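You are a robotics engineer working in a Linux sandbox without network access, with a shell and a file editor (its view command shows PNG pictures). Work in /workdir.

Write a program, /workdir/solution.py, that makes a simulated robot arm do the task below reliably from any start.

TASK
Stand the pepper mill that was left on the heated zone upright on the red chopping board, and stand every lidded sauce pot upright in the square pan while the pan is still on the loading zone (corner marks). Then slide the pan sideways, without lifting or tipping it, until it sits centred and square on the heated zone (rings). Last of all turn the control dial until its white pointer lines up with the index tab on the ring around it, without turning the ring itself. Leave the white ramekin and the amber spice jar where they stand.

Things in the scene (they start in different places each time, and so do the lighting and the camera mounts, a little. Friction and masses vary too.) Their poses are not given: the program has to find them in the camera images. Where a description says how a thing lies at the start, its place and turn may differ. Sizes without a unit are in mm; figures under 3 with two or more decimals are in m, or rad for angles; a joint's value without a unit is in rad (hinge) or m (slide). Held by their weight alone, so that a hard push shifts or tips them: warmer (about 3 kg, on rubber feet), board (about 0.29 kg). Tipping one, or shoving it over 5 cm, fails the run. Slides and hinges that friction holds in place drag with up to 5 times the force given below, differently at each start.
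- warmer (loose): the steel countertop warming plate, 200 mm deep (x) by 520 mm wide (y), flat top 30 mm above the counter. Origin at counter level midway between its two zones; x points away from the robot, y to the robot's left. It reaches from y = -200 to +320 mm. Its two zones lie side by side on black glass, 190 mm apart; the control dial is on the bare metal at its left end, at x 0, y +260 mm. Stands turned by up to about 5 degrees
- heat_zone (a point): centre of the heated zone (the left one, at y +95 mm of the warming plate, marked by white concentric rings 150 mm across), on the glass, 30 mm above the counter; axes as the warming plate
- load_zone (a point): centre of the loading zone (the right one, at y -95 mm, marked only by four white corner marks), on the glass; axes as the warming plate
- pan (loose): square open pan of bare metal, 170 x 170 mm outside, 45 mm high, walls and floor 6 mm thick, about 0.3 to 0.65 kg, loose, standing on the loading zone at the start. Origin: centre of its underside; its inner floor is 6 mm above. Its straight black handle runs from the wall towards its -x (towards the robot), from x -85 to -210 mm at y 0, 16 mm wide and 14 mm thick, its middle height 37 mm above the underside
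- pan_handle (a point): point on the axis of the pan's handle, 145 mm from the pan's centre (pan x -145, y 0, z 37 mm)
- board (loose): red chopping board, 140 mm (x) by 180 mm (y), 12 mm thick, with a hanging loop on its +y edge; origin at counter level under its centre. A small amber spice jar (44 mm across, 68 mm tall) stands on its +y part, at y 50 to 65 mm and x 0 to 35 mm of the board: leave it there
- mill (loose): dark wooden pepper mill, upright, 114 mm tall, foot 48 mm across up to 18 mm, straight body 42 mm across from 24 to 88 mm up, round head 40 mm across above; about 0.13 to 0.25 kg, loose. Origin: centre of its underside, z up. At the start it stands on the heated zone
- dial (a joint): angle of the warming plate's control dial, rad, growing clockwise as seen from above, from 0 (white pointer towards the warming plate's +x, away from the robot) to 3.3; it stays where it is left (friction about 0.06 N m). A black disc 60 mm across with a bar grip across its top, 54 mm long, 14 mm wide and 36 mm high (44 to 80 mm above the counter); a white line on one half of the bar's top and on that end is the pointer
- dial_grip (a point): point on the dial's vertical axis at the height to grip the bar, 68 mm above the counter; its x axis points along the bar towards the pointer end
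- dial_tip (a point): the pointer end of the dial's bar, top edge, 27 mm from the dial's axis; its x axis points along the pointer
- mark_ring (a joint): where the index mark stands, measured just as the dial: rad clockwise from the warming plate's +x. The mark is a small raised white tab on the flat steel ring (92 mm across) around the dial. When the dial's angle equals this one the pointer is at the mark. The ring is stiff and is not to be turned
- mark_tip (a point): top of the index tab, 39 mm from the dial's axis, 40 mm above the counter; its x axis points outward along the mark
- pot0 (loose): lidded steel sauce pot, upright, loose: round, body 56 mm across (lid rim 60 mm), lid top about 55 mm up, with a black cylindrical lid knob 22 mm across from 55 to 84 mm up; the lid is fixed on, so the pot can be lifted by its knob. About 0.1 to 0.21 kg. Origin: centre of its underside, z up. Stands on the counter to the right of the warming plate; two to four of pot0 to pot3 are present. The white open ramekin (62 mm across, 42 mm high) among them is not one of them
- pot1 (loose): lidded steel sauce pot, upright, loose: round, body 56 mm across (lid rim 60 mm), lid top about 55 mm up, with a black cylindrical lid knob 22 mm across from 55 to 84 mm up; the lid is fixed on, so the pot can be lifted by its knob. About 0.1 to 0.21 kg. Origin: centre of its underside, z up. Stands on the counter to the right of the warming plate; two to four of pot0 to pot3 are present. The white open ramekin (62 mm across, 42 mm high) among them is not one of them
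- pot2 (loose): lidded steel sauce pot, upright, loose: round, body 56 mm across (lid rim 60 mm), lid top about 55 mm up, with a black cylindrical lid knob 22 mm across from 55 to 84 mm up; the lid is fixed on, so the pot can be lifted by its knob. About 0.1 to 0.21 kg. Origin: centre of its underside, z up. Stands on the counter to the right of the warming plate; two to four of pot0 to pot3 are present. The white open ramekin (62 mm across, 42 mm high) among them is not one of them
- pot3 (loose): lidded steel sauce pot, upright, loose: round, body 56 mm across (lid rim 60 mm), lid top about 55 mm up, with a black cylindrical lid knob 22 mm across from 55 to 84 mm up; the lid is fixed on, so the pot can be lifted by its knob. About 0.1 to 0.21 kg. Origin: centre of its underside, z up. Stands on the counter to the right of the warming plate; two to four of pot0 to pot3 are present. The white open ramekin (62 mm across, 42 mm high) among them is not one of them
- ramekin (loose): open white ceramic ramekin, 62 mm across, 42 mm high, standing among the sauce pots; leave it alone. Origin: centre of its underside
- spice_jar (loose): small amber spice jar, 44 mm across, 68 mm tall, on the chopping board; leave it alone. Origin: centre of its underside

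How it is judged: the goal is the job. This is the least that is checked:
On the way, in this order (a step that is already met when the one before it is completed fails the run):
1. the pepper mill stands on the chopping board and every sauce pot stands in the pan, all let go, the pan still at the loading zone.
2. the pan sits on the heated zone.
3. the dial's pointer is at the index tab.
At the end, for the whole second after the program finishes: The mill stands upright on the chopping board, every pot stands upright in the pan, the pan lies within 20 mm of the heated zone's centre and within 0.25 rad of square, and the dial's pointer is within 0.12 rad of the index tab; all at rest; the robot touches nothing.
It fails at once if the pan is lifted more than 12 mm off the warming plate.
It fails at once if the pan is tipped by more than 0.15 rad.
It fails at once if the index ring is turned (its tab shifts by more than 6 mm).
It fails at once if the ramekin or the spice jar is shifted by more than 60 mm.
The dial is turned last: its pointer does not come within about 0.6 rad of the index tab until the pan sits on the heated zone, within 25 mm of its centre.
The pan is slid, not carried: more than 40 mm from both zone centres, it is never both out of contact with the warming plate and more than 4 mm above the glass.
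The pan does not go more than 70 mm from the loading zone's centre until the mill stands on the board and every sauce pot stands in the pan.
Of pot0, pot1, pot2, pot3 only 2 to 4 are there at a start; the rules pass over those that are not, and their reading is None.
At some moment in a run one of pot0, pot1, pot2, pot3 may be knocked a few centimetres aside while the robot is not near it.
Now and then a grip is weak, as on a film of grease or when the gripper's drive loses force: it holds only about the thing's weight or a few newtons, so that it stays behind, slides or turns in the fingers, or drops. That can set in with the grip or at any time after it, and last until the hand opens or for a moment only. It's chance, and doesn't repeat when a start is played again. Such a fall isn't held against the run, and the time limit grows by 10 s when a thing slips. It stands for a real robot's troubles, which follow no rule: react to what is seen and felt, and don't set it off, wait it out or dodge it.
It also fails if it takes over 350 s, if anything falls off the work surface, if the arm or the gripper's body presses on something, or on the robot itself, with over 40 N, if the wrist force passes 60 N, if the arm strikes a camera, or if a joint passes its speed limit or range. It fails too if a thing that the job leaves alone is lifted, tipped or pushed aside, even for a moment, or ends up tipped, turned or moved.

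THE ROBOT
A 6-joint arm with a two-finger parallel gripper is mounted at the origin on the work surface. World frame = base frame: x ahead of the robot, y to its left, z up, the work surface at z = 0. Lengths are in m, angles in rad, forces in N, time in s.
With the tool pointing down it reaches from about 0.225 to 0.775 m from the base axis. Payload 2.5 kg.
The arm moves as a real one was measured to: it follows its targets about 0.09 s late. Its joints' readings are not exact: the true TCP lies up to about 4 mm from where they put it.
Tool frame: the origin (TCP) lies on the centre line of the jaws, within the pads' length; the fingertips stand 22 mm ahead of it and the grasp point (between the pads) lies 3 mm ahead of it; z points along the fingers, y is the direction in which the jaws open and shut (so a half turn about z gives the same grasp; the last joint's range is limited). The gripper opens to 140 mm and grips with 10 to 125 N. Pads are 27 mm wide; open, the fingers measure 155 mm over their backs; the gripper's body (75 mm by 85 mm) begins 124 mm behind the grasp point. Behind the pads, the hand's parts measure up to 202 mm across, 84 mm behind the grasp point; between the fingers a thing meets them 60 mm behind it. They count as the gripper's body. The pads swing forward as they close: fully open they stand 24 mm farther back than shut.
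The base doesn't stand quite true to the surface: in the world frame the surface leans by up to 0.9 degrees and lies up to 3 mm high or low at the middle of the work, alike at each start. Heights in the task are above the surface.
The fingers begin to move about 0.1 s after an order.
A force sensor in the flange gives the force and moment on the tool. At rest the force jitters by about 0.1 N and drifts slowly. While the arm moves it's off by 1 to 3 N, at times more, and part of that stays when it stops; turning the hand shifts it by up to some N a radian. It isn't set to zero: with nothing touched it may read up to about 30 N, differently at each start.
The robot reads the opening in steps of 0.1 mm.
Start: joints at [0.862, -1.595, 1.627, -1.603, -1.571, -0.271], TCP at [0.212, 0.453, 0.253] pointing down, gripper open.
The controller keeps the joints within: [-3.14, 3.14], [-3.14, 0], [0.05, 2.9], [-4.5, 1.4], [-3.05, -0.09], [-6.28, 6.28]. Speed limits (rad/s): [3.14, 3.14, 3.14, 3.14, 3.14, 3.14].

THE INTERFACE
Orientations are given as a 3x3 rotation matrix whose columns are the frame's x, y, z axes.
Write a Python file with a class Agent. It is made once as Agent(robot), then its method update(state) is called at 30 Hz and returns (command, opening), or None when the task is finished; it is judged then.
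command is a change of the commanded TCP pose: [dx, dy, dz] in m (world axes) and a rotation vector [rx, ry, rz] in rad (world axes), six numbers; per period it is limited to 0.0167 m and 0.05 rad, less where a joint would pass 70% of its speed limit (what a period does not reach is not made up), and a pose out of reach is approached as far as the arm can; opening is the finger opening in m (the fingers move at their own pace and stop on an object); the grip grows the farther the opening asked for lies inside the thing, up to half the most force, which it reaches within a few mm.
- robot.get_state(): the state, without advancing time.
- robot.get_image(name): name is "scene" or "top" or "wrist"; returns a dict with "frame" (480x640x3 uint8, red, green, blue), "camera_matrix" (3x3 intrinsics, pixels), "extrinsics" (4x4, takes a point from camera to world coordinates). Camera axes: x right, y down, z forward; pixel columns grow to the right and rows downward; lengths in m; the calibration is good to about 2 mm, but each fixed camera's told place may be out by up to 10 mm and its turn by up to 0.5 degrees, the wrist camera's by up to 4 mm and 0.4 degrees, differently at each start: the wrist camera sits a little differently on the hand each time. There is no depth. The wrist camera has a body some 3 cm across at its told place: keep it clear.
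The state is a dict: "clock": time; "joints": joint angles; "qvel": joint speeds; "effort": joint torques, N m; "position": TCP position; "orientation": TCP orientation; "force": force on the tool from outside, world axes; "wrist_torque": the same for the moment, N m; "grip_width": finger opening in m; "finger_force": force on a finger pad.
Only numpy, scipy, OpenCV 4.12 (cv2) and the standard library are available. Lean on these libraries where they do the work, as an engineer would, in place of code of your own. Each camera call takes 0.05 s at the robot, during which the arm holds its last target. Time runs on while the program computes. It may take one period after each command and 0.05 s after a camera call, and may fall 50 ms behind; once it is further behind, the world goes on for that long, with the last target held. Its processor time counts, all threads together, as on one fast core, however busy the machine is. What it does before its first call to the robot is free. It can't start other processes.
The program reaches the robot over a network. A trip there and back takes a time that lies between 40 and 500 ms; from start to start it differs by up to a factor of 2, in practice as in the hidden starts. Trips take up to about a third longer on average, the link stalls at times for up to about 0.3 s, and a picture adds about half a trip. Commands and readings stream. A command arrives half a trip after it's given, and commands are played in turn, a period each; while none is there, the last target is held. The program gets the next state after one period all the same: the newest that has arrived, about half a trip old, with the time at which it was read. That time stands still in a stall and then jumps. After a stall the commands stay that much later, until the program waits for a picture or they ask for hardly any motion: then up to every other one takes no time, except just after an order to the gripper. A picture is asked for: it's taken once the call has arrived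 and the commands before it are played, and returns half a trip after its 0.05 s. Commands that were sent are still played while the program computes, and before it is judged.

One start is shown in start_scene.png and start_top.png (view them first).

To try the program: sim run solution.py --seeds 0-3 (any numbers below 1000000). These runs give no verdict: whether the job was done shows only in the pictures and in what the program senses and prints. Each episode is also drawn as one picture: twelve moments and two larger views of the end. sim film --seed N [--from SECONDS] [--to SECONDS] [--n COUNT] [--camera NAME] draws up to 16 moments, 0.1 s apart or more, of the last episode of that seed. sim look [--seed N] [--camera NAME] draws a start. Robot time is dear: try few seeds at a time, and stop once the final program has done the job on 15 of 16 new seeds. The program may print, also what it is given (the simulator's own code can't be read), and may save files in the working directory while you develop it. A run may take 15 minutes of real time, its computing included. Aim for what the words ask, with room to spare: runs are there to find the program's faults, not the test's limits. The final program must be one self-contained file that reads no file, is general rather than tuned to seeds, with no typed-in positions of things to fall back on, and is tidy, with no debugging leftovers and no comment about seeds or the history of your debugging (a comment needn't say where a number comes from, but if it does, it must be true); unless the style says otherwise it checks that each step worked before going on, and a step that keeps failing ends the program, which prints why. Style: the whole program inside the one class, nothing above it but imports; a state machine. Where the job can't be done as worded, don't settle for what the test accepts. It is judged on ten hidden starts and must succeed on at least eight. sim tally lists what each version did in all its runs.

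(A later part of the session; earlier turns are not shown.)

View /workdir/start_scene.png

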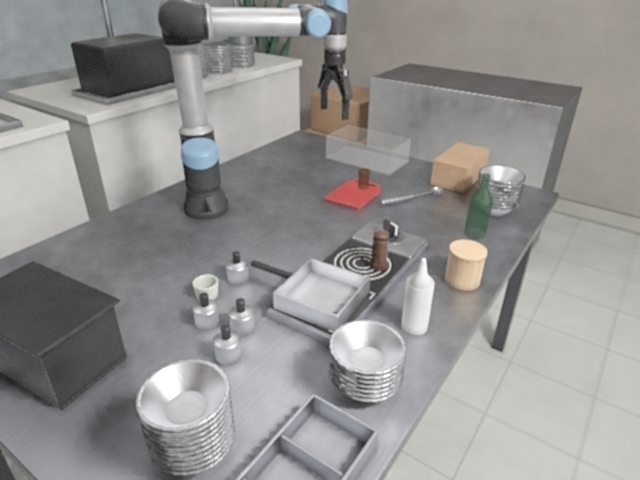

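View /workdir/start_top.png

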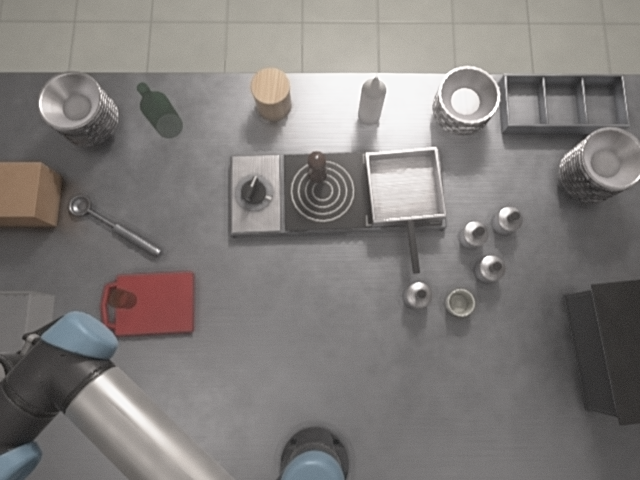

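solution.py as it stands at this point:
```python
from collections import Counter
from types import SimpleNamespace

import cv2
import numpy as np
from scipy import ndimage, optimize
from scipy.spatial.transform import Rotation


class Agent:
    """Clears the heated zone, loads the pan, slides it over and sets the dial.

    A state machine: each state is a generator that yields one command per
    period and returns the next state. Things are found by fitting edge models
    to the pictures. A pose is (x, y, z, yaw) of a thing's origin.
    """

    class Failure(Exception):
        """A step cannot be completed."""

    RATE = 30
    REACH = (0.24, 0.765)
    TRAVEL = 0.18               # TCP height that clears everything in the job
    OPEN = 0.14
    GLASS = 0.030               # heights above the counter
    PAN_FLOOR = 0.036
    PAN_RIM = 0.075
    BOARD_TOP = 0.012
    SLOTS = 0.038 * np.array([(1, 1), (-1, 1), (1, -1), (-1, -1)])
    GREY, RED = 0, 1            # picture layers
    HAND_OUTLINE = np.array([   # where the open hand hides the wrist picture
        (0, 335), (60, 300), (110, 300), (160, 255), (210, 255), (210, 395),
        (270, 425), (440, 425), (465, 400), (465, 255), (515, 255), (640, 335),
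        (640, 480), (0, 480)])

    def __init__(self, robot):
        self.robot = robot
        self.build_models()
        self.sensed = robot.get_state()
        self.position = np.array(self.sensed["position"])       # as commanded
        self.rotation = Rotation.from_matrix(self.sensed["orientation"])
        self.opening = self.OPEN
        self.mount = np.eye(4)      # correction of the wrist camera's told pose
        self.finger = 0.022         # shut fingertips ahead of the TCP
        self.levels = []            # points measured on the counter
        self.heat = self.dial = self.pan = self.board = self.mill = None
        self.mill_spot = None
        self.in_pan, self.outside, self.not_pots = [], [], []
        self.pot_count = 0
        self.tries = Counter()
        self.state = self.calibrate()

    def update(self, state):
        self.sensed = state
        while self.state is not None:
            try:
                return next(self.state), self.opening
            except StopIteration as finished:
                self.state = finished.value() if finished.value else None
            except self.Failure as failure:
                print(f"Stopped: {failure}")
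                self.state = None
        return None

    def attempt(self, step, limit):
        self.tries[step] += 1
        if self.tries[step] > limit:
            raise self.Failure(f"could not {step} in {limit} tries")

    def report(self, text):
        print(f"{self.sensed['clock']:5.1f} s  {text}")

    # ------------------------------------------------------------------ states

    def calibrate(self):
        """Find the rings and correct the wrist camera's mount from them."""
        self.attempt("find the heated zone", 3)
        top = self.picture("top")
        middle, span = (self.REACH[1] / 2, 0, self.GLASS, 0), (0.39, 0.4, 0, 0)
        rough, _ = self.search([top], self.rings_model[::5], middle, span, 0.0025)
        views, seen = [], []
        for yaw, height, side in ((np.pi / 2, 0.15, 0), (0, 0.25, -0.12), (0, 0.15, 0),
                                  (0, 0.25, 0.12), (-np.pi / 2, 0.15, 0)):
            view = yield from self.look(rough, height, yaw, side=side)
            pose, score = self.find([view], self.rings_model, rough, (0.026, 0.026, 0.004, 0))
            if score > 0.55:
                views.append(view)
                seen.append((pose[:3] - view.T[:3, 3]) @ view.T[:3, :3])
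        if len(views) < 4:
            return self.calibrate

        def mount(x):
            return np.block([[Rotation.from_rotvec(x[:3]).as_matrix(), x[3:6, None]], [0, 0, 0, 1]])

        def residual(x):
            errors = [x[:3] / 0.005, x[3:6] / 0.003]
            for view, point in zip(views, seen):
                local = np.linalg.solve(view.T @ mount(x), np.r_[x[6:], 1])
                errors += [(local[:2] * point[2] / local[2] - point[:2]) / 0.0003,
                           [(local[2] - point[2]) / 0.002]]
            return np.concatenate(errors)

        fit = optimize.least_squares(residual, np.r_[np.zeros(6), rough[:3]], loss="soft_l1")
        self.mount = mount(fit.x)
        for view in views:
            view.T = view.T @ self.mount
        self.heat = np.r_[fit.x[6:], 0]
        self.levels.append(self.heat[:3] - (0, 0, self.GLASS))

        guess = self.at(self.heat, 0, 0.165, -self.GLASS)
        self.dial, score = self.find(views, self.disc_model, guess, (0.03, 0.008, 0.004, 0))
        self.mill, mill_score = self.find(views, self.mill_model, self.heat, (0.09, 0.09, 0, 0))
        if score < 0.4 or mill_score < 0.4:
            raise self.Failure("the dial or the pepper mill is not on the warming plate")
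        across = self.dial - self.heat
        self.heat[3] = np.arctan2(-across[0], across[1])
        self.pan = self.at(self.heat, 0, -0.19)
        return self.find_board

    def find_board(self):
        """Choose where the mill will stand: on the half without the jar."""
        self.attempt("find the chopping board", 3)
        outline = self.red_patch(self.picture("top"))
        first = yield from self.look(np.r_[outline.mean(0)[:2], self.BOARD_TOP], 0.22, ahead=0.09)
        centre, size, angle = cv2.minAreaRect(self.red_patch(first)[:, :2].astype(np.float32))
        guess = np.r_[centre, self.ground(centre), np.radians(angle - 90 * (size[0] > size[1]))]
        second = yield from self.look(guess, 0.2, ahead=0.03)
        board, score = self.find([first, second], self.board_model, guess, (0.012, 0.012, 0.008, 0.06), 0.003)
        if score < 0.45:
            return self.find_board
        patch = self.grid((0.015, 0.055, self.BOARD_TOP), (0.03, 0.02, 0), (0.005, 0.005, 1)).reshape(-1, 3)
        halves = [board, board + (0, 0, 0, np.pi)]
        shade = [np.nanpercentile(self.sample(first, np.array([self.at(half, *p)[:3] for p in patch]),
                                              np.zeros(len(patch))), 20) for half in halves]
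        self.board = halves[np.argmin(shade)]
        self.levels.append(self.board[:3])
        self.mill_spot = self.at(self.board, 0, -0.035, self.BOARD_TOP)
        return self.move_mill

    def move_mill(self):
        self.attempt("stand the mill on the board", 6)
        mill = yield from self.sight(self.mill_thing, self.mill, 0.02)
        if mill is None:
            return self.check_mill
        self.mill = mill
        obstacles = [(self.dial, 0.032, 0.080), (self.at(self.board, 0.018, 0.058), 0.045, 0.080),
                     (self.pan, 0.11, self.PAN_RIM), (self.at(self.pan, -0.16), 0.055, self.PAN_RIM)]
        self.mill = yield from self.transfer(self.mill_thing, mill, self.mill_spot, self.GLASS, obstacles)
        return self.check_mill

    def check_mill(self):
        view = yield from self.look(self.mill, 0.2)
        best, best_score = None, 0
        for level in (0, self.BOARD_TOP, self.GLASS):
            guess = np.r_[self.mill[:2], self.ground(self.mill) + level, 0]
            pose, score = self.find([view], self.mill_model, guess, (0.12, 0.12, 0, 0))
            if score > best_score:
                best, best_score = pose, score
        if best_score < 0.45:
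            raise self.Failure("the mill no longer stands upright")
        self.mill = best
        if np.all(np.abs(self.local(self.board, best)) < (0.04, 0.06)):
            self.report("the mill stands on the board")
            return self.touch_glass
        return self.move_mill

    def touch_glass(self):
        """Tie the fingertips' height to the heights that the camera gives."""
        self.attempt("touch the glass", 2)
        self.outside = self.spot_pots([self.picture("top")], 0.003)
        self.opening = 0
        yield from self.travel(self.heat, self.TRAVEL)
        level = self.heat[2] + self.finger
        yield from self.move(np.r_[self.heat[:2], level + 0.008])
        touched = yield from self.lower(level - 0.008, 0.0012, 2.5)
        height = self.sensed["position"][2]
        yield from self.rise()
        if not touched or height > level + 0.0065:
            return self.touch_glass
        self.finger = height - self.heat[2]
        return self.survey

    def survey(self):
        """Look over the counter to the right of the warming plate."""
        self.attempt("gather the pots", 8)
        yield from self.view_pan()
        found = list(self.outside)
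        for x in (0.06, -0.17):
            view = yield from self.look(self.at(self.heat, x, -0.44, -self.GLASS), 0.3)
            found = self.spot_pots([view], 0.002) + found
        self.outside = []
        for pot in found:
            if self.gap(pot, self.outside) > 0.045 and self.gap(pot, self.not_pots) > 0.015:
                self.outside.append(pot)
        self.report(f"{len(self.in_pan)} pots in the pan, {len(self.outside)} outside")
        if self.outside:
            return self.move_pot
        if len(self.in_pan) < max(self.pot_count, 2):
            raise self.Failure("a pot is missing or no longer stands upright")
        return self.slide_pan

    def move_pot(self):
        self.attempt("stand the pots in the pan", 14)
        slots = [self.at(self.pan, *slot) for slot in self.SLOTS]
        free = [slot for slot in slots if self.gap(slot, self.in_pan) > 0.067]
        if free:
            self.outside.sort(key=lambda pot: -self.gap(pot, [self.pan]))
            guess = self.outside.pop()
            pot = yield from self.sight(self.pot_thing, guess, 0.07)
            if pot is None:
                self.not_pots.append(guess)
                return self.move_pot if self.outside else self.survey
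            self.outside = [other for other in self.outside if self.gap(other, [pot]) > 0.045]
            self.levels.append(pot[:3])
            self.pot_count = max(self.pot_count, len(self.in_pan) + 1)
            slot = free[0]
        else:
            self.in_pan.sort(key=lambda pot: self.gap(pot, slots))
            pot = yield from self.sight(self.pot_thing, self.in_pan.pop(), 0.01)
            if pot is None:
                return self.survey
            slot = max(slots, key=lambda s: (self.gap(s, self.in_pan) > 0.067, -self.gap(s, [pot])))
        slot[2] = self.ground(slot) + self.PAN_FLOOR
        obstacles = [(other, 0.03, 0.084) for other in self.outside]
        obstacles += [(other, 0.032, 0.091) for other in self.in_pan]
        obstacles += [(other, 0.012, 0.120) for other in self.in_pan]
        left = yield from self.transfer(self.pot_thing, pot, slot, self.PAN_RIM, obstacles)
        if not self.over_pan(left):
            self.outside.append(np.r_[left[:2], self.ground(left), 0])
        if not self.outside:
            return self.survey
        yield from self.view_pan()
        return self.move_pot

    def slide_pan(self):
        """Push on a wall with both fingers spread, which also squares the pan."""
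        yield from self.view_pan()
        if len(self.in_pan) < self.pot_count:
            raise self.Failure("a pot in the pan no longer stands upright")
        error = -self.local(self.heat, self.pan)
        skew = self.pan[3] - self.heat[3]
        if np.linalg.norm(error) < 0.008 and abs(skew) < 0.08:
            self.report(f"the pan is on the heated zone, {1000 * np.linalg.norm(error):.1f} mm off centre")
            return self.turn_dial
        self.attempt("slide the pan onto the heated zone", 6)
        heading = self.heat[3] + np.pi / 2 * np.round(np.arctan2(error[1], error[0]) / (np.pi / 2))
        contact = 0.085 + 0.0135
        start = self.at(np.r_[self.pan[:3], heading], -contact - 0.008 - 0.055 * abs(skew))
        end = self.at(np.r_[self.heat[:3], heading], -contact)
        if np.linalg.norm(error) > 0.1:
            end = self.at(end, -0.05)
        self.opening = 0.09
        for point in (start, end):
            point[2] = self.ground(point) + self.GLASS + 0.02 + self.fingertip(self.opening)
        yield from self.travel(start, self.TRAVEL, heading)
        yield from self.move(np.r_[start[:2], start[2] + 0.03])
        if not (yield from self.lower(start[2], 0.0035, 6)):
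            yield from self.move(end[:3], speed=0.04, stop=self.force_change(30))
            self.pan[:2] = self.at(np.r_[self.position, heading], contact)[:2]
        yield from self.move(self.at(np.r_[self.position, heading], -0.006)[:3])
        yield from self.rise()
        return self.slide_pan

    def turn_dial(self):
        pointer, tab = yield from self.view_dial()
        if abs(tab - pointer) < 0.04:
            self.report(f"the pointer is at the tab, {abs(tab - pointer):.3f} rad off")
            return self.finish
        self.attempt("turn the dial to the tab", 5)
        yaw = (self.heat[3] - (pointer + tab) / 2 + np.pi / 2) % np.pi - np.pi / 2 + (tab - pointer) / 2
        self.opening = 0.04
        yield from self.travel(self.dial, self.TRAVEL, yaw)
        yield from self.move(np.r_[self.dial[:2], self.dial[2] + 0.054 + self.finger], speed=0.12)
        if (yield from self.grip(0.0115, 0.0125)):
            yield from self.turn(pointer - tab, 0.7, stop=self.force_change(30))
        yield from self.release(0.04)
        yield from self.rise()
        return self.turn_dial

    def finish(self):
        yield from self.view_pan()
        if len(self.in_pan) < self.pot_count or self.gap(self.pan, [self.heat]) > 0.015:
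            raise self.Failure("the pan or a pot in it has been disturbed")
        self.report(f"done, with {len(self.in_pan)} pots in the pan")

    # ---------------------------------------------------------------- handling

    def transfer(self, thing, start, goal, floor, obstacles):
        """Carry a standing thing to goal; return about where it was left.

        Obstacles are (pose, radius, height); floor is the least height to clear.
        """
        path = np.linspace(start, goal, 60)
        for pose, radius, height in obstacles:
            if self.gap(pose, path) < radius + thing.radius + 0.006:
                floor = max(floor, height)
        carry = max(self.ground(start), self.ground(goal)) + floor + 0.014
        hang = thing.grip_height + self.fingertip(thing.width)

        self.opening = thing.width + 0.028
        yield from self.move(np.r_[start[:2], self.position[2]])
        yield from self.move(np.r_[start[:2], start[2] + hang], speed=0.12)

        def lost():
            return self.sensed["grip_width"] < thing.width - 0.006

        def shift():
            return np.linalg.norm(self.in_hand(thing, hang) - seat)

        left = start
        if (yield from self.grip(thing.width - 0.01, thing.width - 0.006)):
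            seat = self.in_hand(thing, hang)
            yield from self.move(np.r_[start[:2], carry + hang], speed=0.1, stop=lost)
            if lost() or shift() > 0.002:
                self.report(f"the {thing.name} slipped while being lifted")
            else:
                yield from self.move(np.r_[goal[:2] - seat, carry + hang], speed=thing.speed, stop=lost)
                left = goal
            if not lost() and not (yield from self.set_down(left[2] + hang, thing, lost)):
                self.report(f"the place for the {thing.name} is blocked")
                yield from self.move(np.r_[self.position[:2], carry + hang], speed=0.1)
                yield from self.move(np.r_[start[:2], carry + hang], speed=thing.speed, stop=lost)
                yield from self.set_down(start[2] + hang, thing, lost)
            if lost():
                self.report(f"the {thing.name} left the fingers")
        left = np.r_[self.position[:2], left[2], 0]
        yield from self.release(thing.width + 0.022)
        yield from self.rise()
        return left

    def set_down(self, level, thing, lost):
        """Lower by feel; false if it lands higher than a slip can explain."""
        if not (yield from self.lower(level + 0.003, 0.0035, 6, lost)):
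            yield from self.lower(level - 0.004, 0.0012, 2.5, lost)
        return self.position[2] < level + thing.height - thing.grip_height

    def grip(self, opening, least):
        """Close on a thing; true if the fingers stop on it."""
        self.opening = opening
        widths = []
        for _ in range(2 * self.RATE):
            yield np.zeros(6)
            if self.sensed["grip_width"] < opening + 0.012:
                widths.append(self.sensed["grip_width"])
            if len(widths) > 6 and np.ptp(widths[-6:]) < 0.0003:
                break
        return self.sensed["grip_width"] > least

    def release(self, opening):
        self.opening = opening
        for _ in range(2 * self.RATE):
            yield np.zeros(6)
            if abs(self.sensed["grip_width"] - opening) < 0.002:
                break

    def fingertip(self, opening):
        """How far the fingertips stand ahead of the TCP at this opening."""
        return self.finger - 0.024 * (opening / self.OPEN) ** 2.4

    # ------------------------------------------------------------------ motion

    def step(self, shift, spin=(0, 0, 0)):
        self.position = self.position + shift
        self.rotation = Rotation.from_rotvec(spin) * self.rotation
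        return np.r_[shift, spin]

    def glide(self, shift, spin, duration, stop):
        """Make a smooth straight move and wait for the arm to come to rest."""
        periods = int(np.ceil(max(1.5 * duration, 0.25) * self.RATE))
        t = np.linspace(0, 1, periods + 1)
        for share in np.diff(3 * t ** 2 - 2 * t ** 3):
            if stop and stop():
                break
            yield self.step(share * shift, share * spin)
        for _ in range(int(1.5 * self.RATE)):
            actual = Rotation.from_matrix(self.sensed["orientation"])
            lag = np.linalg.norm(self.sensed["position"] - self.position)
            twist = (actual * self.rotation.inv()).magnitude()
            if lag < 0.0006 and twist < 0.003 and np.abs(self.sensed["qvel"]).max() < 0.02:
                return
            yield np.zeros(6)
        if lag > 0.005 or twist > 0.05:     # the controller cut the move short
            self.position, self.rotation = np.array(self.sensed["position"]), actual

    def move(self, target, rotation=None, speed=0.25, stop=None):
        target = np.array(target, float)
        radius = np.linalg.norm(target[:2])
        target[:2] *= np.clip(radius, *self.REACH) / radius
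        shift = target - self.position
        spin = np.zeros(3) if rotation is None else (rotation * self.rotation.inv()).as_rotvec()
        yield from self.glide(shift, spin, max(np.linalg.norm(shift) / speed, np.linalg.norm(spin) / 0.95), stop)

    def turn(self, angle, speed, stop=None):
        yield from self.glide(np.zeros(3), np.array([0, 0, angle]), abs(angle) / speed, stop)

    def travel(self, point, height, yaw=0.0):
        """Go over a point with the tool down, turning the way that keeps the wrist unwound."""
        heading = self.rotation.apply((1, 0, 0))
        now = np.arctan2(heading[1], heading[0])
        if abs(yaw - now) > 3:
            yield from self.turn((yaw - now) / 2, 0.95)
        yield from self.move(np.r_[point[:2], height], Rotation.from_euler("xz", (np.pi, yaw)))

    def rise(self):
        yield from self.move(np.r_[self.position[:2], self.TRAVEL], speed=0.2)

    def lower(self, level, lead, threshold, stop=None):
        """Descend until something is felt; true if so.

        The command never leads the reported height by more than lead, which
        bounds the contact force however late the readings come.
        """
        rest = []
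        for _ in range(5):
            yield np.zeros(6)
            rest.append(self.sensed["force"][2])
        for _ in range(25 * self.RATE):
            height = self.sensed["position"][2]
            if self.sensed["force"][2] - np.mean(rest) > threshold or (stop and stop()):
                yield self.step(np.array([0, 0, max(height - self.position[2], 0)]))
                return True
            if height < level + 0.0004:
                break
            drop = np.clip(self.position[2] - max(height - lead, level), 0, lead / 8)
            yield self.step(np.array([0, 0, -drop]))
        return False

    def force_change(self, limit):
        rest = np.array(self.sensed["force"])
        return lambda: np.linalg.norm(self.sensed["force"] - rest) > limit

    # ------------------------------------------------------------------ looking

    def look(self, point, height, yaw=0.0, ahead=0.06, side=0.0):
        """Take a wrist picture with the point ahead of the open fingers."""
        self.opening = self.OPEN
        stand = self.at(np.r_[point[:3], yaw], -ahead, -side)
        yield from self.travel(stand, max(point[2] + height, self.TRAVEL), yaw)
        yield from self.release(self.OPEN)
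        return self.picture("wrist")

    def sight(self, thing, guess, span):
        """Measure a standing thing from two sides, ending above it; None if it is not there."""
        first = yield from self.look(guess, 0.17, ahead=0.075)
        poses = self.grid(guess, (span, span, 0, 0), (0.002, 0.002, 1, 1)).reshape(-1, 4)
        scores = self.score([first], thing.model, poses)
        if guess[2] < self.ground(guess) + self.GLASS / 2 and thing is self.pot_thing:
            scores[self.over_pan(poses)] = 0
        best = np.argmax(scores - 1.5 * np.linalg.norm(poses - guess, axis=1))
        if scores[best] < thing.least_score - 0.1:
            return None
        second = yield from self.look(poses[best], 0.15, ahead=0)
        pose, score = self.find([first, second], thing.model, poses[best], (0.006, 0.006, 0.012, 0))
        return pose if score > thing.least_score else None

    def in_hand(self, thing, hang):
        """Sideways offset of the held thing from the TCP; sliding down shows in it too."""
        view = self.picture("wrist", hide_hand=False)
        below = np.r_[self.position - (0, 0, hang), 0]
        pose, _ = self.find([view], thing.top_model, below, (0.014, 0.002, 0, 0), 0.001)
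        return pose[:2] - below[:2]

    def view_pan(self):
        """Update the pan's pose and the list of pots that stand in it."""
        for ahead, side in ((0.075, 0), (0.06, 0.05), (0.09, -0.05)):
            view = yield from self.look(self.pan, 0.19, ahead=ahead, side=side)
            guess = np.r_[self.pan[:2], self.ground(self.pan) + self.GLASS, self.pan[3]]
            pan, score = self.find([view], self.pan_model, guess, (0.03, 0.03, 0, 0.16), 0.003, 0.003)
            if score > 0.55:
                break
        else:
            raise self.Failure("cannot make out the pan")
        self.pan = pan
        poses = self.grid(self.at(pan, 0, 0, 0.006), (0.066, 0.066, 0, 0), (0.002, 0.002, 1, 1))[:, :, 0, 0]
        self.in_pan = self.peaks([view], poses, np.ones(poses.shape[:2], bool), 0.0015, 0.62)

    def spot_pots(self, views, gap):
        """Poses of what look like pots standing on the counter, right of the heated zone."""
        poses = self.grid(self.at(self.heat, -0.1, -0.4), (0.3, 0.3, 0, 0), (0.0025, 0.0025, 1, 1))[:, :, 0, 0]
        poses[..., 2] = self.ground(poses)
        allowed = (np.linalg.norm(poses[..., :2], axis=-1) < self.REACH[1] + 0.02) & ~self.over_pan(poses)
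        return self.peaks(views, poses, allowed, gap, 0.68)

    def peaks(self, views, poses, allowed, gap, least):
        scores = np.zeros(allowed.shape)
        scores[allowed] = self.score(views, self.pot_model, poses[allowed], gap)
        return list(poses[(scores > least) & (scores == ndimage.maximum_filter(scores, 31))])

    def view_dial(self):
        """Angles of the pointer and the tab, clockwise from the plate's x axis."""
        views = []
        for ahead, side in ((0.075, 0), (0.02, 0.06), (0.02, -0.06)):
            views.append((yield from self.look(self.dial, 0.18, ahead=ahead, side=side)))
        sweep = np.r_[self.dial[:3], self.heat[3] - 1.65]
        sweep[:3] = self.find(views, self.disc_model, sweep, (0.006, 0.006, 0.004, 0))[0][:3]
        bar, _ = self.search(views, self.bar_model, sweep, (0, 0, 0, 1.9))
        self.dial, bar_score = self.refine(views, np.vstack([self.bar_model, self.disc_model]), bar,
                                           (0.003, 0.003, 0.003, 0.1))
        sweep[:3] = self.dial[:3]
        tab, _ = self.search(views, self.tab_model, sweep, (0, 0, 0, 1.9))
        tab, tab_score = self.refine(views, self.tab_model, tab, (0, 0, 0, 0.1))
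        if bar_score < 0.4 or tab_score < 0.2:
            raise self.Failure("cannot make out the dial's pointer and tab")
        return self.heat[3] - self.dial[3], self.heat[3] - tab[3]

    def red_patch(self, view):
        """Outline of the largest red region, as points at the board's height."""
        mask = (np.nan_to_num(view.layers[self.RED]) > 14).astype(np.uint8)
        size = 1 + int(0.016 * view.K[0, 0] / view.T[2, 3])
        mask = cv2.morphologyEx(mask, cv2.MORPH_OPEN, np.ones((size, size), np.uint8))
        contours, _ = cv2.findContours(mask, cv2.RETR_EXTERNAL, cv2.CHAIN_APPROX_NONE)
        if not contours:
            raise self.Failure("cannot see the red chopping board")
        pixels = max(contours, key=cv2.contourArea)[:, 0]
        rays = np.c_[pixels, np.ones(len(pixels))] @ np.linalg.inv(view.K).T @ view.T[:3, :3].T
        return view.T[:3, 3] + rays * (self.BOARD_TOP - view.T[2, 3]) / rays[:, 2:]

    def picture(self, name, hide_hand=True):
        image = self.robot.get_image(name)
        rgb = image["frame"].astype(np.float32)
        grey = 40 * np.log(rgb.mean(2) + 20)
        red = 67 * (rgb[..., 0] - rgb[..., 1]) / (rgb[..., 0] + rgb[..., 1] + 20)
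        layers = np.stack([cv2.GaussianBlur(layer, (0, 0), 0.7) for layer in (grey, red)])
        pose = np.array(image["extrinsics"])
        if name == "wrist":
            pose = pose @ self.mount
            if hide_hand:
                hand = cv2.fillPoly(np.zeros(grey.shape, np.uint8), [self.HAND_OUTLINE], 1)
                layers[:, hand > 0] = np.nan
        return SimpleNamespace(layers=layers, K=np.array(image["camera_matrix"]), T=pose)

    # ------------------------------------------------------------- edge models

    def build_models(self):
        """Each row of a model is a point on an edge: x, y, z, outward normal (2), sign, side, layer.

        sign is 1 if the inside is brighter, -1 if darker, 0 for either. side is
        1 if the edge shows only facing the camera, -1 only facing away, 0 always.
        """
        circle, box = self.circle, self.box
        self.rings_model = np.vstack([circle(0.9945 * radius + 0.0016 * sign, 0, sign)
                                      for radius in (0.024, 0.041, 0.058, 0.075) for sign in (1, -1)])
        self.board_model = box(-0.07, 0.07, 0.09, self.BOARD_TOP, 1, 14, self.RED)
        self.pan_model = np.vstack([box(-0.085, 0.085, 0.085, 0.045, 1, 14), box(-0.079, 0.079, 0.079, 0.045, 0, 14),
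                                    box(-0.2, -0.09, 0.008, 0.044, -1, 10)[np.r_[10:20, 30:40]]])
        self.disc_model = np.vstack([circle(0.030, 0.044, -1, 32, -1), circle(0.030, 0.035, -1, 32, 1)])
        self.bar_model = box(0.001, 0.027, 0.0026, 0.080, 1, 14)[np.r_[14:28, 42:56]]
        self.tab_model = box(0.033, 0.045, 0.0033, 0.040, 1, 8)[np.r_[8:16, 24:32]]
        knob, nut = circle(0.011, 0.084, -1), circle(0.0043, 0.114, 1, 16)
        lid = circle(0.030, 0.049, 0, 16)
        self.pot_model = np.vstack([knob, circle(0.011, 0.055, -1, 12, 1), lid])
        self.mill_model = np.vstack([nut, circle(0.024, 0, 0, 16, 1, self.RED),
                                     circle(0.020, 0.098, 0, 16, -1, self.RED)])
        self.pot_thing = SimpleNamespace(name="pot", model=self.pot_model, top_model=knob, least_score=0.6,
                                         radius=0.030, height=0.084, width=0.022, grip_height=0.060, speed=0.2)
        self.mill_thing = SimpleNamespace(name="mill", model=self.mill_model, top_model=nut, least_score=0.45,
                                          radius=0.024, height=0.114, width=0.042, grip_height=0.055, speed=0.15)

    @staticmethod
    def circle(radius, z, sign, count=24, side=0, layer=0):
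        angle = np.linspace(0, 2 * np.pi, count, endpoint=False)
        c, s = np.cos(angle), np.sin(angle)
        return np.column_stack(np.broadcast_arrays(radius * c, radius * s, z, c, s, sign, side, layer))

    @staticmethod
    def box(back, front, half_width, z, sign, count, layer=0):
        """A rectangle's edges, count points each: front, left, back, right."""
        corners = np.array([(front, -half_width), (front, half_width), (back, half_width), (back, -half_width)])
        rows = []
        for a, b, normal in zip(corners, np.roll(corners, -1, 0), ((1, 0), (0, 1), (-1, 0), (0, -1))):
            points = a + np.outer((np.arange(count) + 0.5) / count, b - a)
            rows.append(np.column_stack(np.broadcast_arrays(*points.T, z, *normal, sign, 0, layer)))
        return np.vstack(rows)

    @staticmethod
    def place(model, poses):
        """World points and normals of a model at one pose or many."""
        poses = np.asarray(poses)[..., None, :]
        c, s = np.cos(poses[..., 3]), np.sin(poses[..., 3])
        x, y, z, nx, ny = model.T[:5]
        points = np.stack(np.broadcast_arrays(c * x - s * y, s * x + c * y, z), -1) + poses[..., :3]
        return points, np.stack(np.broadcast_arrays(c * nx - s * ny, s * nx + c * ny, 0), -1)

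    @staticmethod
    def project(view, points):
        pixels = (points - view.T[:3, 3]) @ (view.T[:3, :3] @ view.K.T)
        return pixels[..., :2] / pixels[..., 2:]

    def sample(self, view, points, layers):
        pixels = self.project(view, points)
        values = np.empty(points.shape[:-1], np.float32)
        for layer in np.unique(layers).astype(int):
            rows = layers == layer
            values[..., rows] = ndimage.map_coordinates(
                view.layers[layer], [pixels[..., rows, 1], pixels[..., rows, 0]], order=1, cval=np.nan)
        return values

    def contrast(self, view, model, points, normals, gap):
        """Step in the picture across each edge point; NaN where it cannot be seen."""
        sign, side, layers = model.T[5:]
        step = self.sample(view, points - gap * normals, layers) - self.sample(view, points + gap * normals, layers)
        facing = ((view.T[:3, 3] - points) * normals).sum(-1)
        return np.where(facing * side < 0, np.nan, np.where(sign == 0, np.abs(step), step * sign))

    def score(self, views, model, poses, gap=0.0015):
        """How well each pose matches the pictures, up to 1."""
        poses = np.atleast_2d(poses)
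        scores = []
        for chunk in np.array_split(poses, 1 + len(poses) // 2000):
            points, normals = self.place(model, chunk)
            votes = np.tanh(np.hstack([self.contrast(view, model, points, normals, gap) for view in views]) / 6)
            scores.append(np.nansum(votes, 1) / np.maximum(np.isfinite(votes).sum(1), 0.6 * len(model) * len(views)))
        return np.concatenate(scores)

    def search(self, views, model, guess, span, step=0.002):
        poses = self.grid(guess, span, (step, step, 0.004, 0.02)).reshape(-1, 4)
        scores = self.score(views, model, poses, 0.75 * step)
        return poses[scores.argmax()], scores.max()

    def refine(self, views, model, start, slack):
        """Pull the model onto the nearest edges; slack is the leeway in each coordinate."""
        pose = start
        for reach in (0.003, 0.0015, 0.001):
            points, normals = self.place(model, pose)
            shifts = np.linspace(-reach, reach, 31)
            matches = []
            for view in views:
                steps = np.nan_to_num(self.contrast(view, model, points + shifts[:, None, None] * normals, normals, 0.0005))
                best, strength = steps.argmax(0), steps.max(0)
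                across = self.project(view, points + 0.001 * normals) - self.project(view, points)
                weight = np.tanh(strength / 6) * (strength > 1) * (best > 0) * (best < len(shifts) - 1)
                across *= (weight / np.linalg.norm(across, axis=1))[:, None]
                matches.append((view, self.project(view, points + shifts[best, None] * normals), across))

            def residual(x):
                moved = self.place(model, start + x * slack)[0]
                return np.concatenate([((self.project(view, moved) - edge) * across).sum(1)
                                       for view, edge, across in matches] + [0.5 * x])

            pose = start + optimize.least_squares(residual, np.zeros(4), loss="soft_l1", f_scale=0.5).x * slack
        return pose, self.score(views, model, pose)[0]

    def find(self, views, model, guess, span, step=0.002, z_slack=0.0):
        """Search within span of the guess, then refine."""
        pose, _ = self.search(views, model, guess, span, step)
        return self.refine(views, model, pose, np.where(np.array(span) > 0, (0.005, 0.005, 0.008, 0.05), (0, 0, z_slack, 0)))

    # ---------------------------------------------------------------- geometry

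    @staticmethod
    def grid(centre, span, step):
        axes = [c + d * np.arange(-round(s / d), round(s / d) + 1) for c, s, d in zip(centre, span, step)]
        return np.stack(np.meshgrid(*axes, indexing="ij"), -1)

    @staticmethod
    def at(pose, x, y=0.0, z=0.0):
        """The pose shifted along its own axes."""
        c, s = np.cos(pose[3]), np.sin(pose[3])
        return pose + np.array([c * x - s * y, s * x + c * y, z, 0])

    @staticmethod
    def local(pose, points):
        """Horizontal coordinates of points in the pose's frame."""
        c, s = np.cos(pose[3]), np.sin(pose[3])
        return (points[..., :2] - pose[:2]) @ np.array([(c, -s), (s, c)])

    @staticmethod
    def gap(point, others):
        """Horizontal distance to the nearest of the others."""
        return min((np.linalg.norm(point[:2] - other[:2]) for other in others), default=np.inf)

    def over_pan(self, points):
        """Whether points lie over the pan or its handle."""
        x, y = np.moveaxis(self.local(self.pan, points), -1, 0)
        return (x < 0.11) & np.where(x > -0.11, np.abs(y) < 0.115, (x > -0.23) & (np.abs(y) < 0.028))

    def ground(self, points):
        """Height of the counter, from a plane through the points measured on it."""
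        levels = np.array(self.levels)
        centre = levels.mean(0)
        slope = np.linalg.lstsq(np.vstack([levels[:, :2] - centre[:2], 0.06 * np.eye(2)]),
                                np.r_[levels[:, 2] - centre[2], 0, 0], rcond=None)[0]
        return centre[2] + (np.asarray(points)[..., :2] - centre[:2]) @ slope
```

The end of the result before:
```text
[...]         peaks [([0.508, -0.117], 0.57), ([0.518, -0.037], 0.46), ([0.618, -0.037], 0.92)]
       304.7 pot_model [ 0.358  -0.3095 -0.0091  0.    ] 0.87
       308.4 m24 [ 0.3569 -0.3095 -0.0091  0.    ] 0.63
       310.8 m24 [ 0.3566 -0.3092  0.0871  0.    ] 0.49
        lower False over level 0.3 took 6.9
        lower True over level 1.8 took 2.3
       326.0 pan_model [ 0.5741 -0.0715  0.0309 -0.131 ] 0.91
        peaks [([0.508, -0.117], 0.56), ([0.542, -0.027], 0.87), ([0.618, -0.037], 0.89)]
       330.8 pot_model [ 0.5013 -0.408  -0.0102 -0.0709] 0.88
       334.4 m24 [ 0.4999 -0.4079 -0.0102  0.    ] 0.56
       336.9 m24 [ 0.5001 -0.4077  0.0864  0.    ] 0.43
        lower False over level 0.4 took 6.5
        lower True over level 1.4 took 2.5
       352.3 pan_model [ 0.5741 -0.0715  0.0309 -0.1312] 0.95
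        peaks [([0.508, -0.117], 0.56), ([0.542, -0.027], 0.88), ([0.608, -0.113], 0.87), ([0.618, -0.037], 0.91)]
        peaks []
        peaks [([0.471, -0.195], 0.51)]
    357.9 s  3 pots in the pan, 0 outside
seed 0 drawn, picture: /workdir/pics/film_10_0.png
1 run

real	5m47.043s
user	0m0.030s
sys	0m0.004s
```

```bash
cd /workdir; ls d; cat >> lib.py <<'E'
import sys
def load(k): return pickle.load(open(f'd/r_{k}.pkl','rb'))
def offline(D):
    from solution import Agent
    class R:
        def get_state(s): return dict(position=np.zeros(3),orientation=np.eye(3),clock=0)
        def get_image(s,n): return s.im
    a=Agent(R()); vars(a).update(D['vars'])
    def view(im,**k):
        a.robot.im=im; return a.picture(im['name'],**k)
    return a,view
def drawn(a,view,im):
    img=im['frame'].copy(); v=view(im)
    for n,m,p,s in im['fits']:
        for u in a.project(v,a.place(m,p)[0]): 
            x,y=np.round(u).astype(int)
            if 0<=x<640 and 0<=y<480: img[y,x]=(0,255,0)
    cv2.putText(img,f"{im['t']:.1f}",(5,20),0,.7,(255,255,0),2); return img
E
echo "done"
```

View /workdir/pics/film_10_0.png

```text
a_227637.pkl
a_229506.pkl
a_239707.pkl
a_242530.pkl
a_250167.pkl
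a_255094.pkl
b_229506.pkl
b_250167.pkl
done
```

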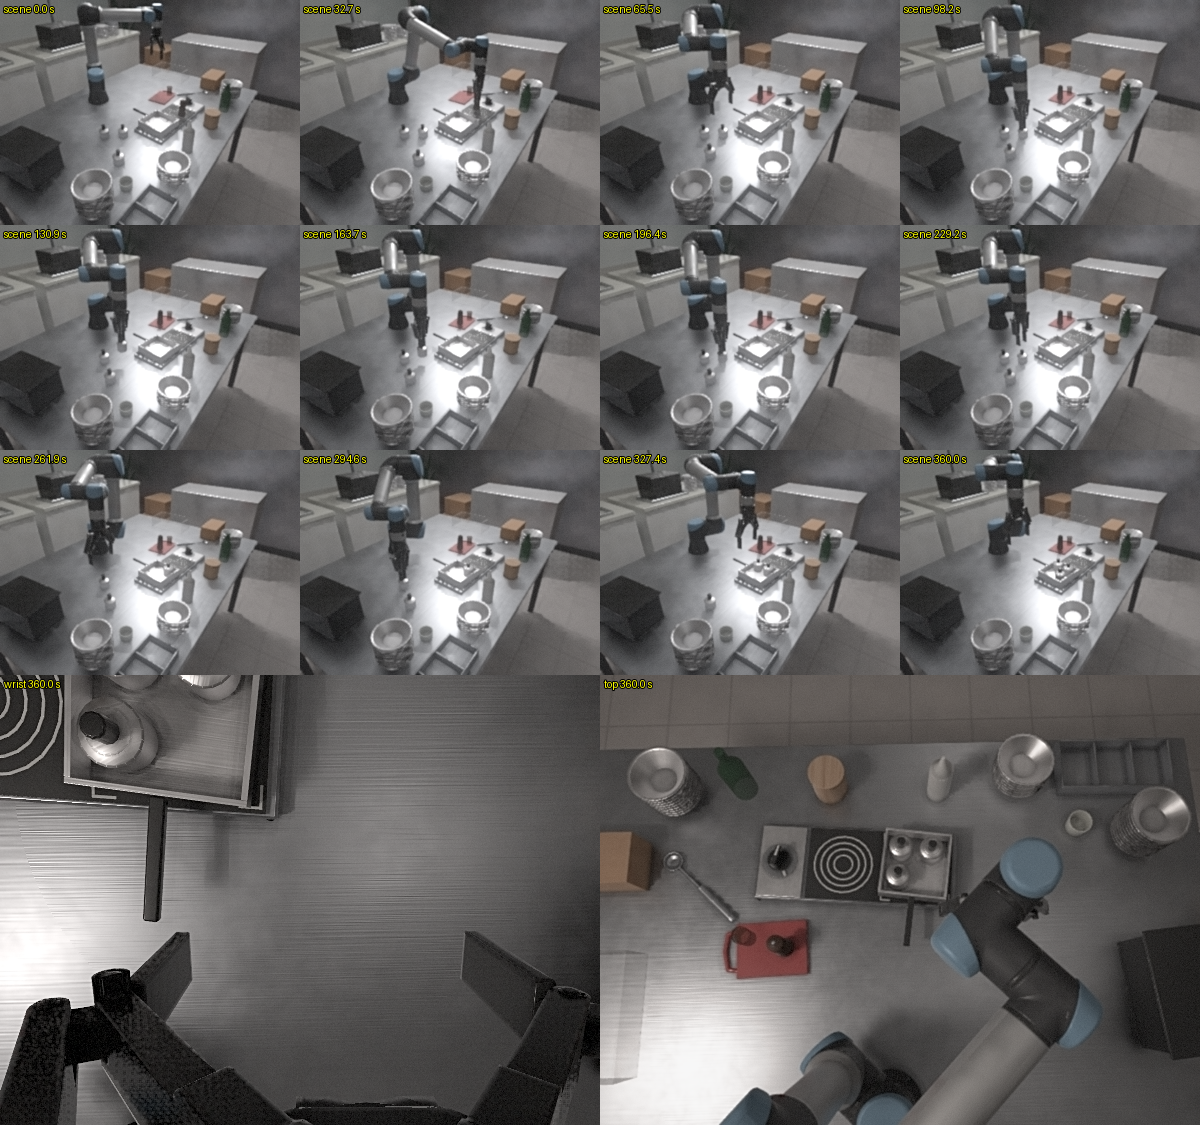

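```bash
cd /workdir; sed -i "s/        if r is None:/        if st['clock']>getattr(s,'CAP',340): r=None; print('CAP')\n        if r is None:/" devtail.txt
sed -i 's/grip_height=0.060/grip_height=0.064/' solution.py
cat solution.py devtail.txt > dev.py; cat >> dev.py <<'E'
    def in_hand(s,thing,hang):
        super().in_hand(thing,hang); return np.zeros(2)
E
time sim run dev.py --seeds 1
```

```text
seed 1: ran (212.15 s, 4.71 s of it while the program computed)
  peaks (forces smoothed over 0.04 s; joint_speed as a share of its limit): {'wrist_N': 15.34, 'joint_speed': 0.35}
  printed:
       4.7 rings_model [0.6371 0.1305 0.0339 0.    ] 0.90
       8.1 rings_model [0.6381 0.1346 0.0308 0.    ] 0.91
       9.9 rings_model [0.6381 0.1345 0.0331 0.    ] 0.89
       11.9 rings_model [0.6376 0.1354 0.0355 0.    ] 0.90
       15.3 rings_model [0.6419 0.1331 0.033  0.    ] 0.91
       15.3 disc_model [0.6313 0.297  0.0028 0.    ] 0.50
       15.3 mill_model [0.6167 0.0871 0.0341 0.    ] 0.68
       20.9 board_model [0.3502 0.4125 0.0016 0.09  ] 0.89
       25.4 mill_model [0.6164 0.0872 0.0319 0.    ] 0.72
       28.2 m16 [0.6165 0.0878 0.0319 0.    ] 1.00
       29.3 m16 [0.6164 0.0878 0.0482 0.    ] 1.00
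        lower False over level 0.2 took 3.7
        lower True over level 7.0 took 0.5
       40.8 mill_model [0.3529 0.3775 0.0018 0.    ] 0.92
       40.8 mill_model [0.3532 0.3779 0.0138 0.    ] 0.91
       40.8 mill_model [0.3539 0.378  0.0318 0.    ] 0.85
     40.8 s  the mill stands on the board
        peaks [([0.309, -0.303], 0.84), ([0.514, -0.093], 0.56), ([0.529, -0.253], 0.81), ([0.537, -0.033], 0.55), ([0.554, -0.36], 0.79)]
        lower True over level 6.2 took 3.6
       52.9 pan_model [ 0.6509 -0.0599  0.0305  0.0477] 0.96
        peaks [([0.587, -0.002], 0.45), ([0.707, 0.004], 0.47)]
        peaks [([0.492, -0.405], 0.5), ([0.544, -0.268], 0.83), ([0.569, -0.373], 0.76)]
        peaks [([0.324, -0.318], 0.82), ([0.539, -0.268], 0.82), ([0.562, -0.373], 0.8), ([0.567, -0.193], 0.46)]
     58.2 s  0 pots in the pan, 3 outside
       61.6 pot_model [ 0.5394 -0.2662 -0.0077  0.0492] 0.83
       64.9 m24 [ 0.5382 -0.2659 -0.0077  0.    ] 0.94
     66.6 s  the pot slipped while being lifted
     66.6 s  the pot left the fingers
       69.6 pan_model [ 0.6509 -0.0598  0.0306  0.048 ] 0.96
        peaks [([0.597, -0.118], 0.46), ([0.707, 0.004], 0.46)]
       73.4 pot_model [ 0.5395 -0.2698 -0.0077  0.    ] 0.83
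       76.8 m24 [ 0.5387 -0.2699 -0.0077  0.    ] 0.74
       79.0 m24 [ 0.5385 -0.2687  0.0906  0.    ] 0.69
        lower False over level 0.2 took 6.0
        lower False over level 0.3 took 2.3
       93.0 pan_model [ 0.6509 -0.0599  0.0306  0.0482] 0.97
        peaks [([0.687, -0.02], 0.88)]
       97.4 pot_model [ 0.5625 -0.3744 -0.0086  0.0492] 0.84
       100.7 m24 [ 0.5609 -0.3758 -0.0086  0.    ] 0.79
       102.9 m24 [ 0.5616 -0.3733  0.0886  0.    ] 0.72
        lower False over level 0.2 took 5.8
        lower True over level 1.2 took 2.1
       116.2 pan_model [ 0.6509 -0.0599  0.0305  0.0482] 0.97
        peaks [([0.611, -0.024], 0.84), ([0.687, -0.02], 0.84)]
       121.2 pot_model [ 0.3181 -0.3182 -0.0104  0.0492] 0.82
       124.4 m24 [ 0.3164 -0.3177 -0.0104  0.    ] 0.75
       126.7 m24 [ 0.3167 -0.3177  0.0881  0.    ] 0.73
        lower False over level 0.2 took 5.9
        lower False over level 0.4 took 2.2
       141.5 pan_model [ 0.6509 -0.0599  0.0305  0.0481] 0.99
        peaks [([0.611, -0.024], 0.83), ([0.687, -0.02], 0.83), ([0.691, -0.096], 0.84)]
        peaks [([0.482, -0.395], 0.45)]
        peaks [([0.567, -0.19], 0.46)]
    146.7 s  3 pots in the pan, 0 outside
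       149.7 pan_model [ 0.6509 -0.0598  0.0305  0.0479] 0.99
        peaks [([0.597, -0.118], 0.45), ([0.611, -0.024], 0.84), ([0.687, -0.02], 0.83), ([0.691, -0.096], 0.84)]
        lower False over level 0.2 took 3.7
       168.9 pan_model [0.6414 0.0831 0.0322 0.0498] 0.96
        peaks [([0.591, 0.025], 0.46), ([0.601, 0.119], 0.86), ([0.677, 0.123], 0.82), ([0.681, 0.047], 0.85)]
        lower False over level 0.3 took 4.0
       184.9 pan_model [0.6391 0.1329 0.0327 0.0496] 0.97
        peaks [([0.591, 0.075], 0.48), ([0.599, 0.169], 0.85), ([0.675, 0.175], 0.82), ([0.679, 0.097], 0.86)]
    184.9 s  the pan is on the heated zone, 1.0 mm off centre
       189.9 disc_model [ 0.6319  0.2959  0.0026 -1.6008] 0.68
       189.9 m92 [ 0.632   0.2955  0.0047 -0.3882] 0.91
       189.9 tab_model [ 0.632   0.2955  0.0047 -2.4729] 0.95
       207.8 disc_model [ 0.6315  0.2959  0.0014 -1.6008] 0.76
       207.8 m92 [ 0.6317  0.2958  0.004  -2.4561] 0.93
       207.8 tab_model [ 0.6317  0.2958  0.004  -2.4658] 0.52
    207.8 s  the pointer is at the tab, 0.010 rad off
       210.0 pan_model [0.6391 0.1328 0.0327 0.0494] 0.97
        peaks [([0.589, 0.075], 0.45), ([0.599, 0.169], 0.83), ([0.675, 0.173], 0.81), ([0.679, 0.097], 0.85)]
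    210.0 s  done, with 3 pots in the pan
    log 227637 finger 0.020163070873495795 slope [0.0176 0.0184] heat [0.6394 0.1319 0.0341 0.0492]
seed 1 drawn, picture: /workdir/pics/film_11_1.png
1 run

real	3m26.814s
user	0m0.027s
sys	0m0.005s
```

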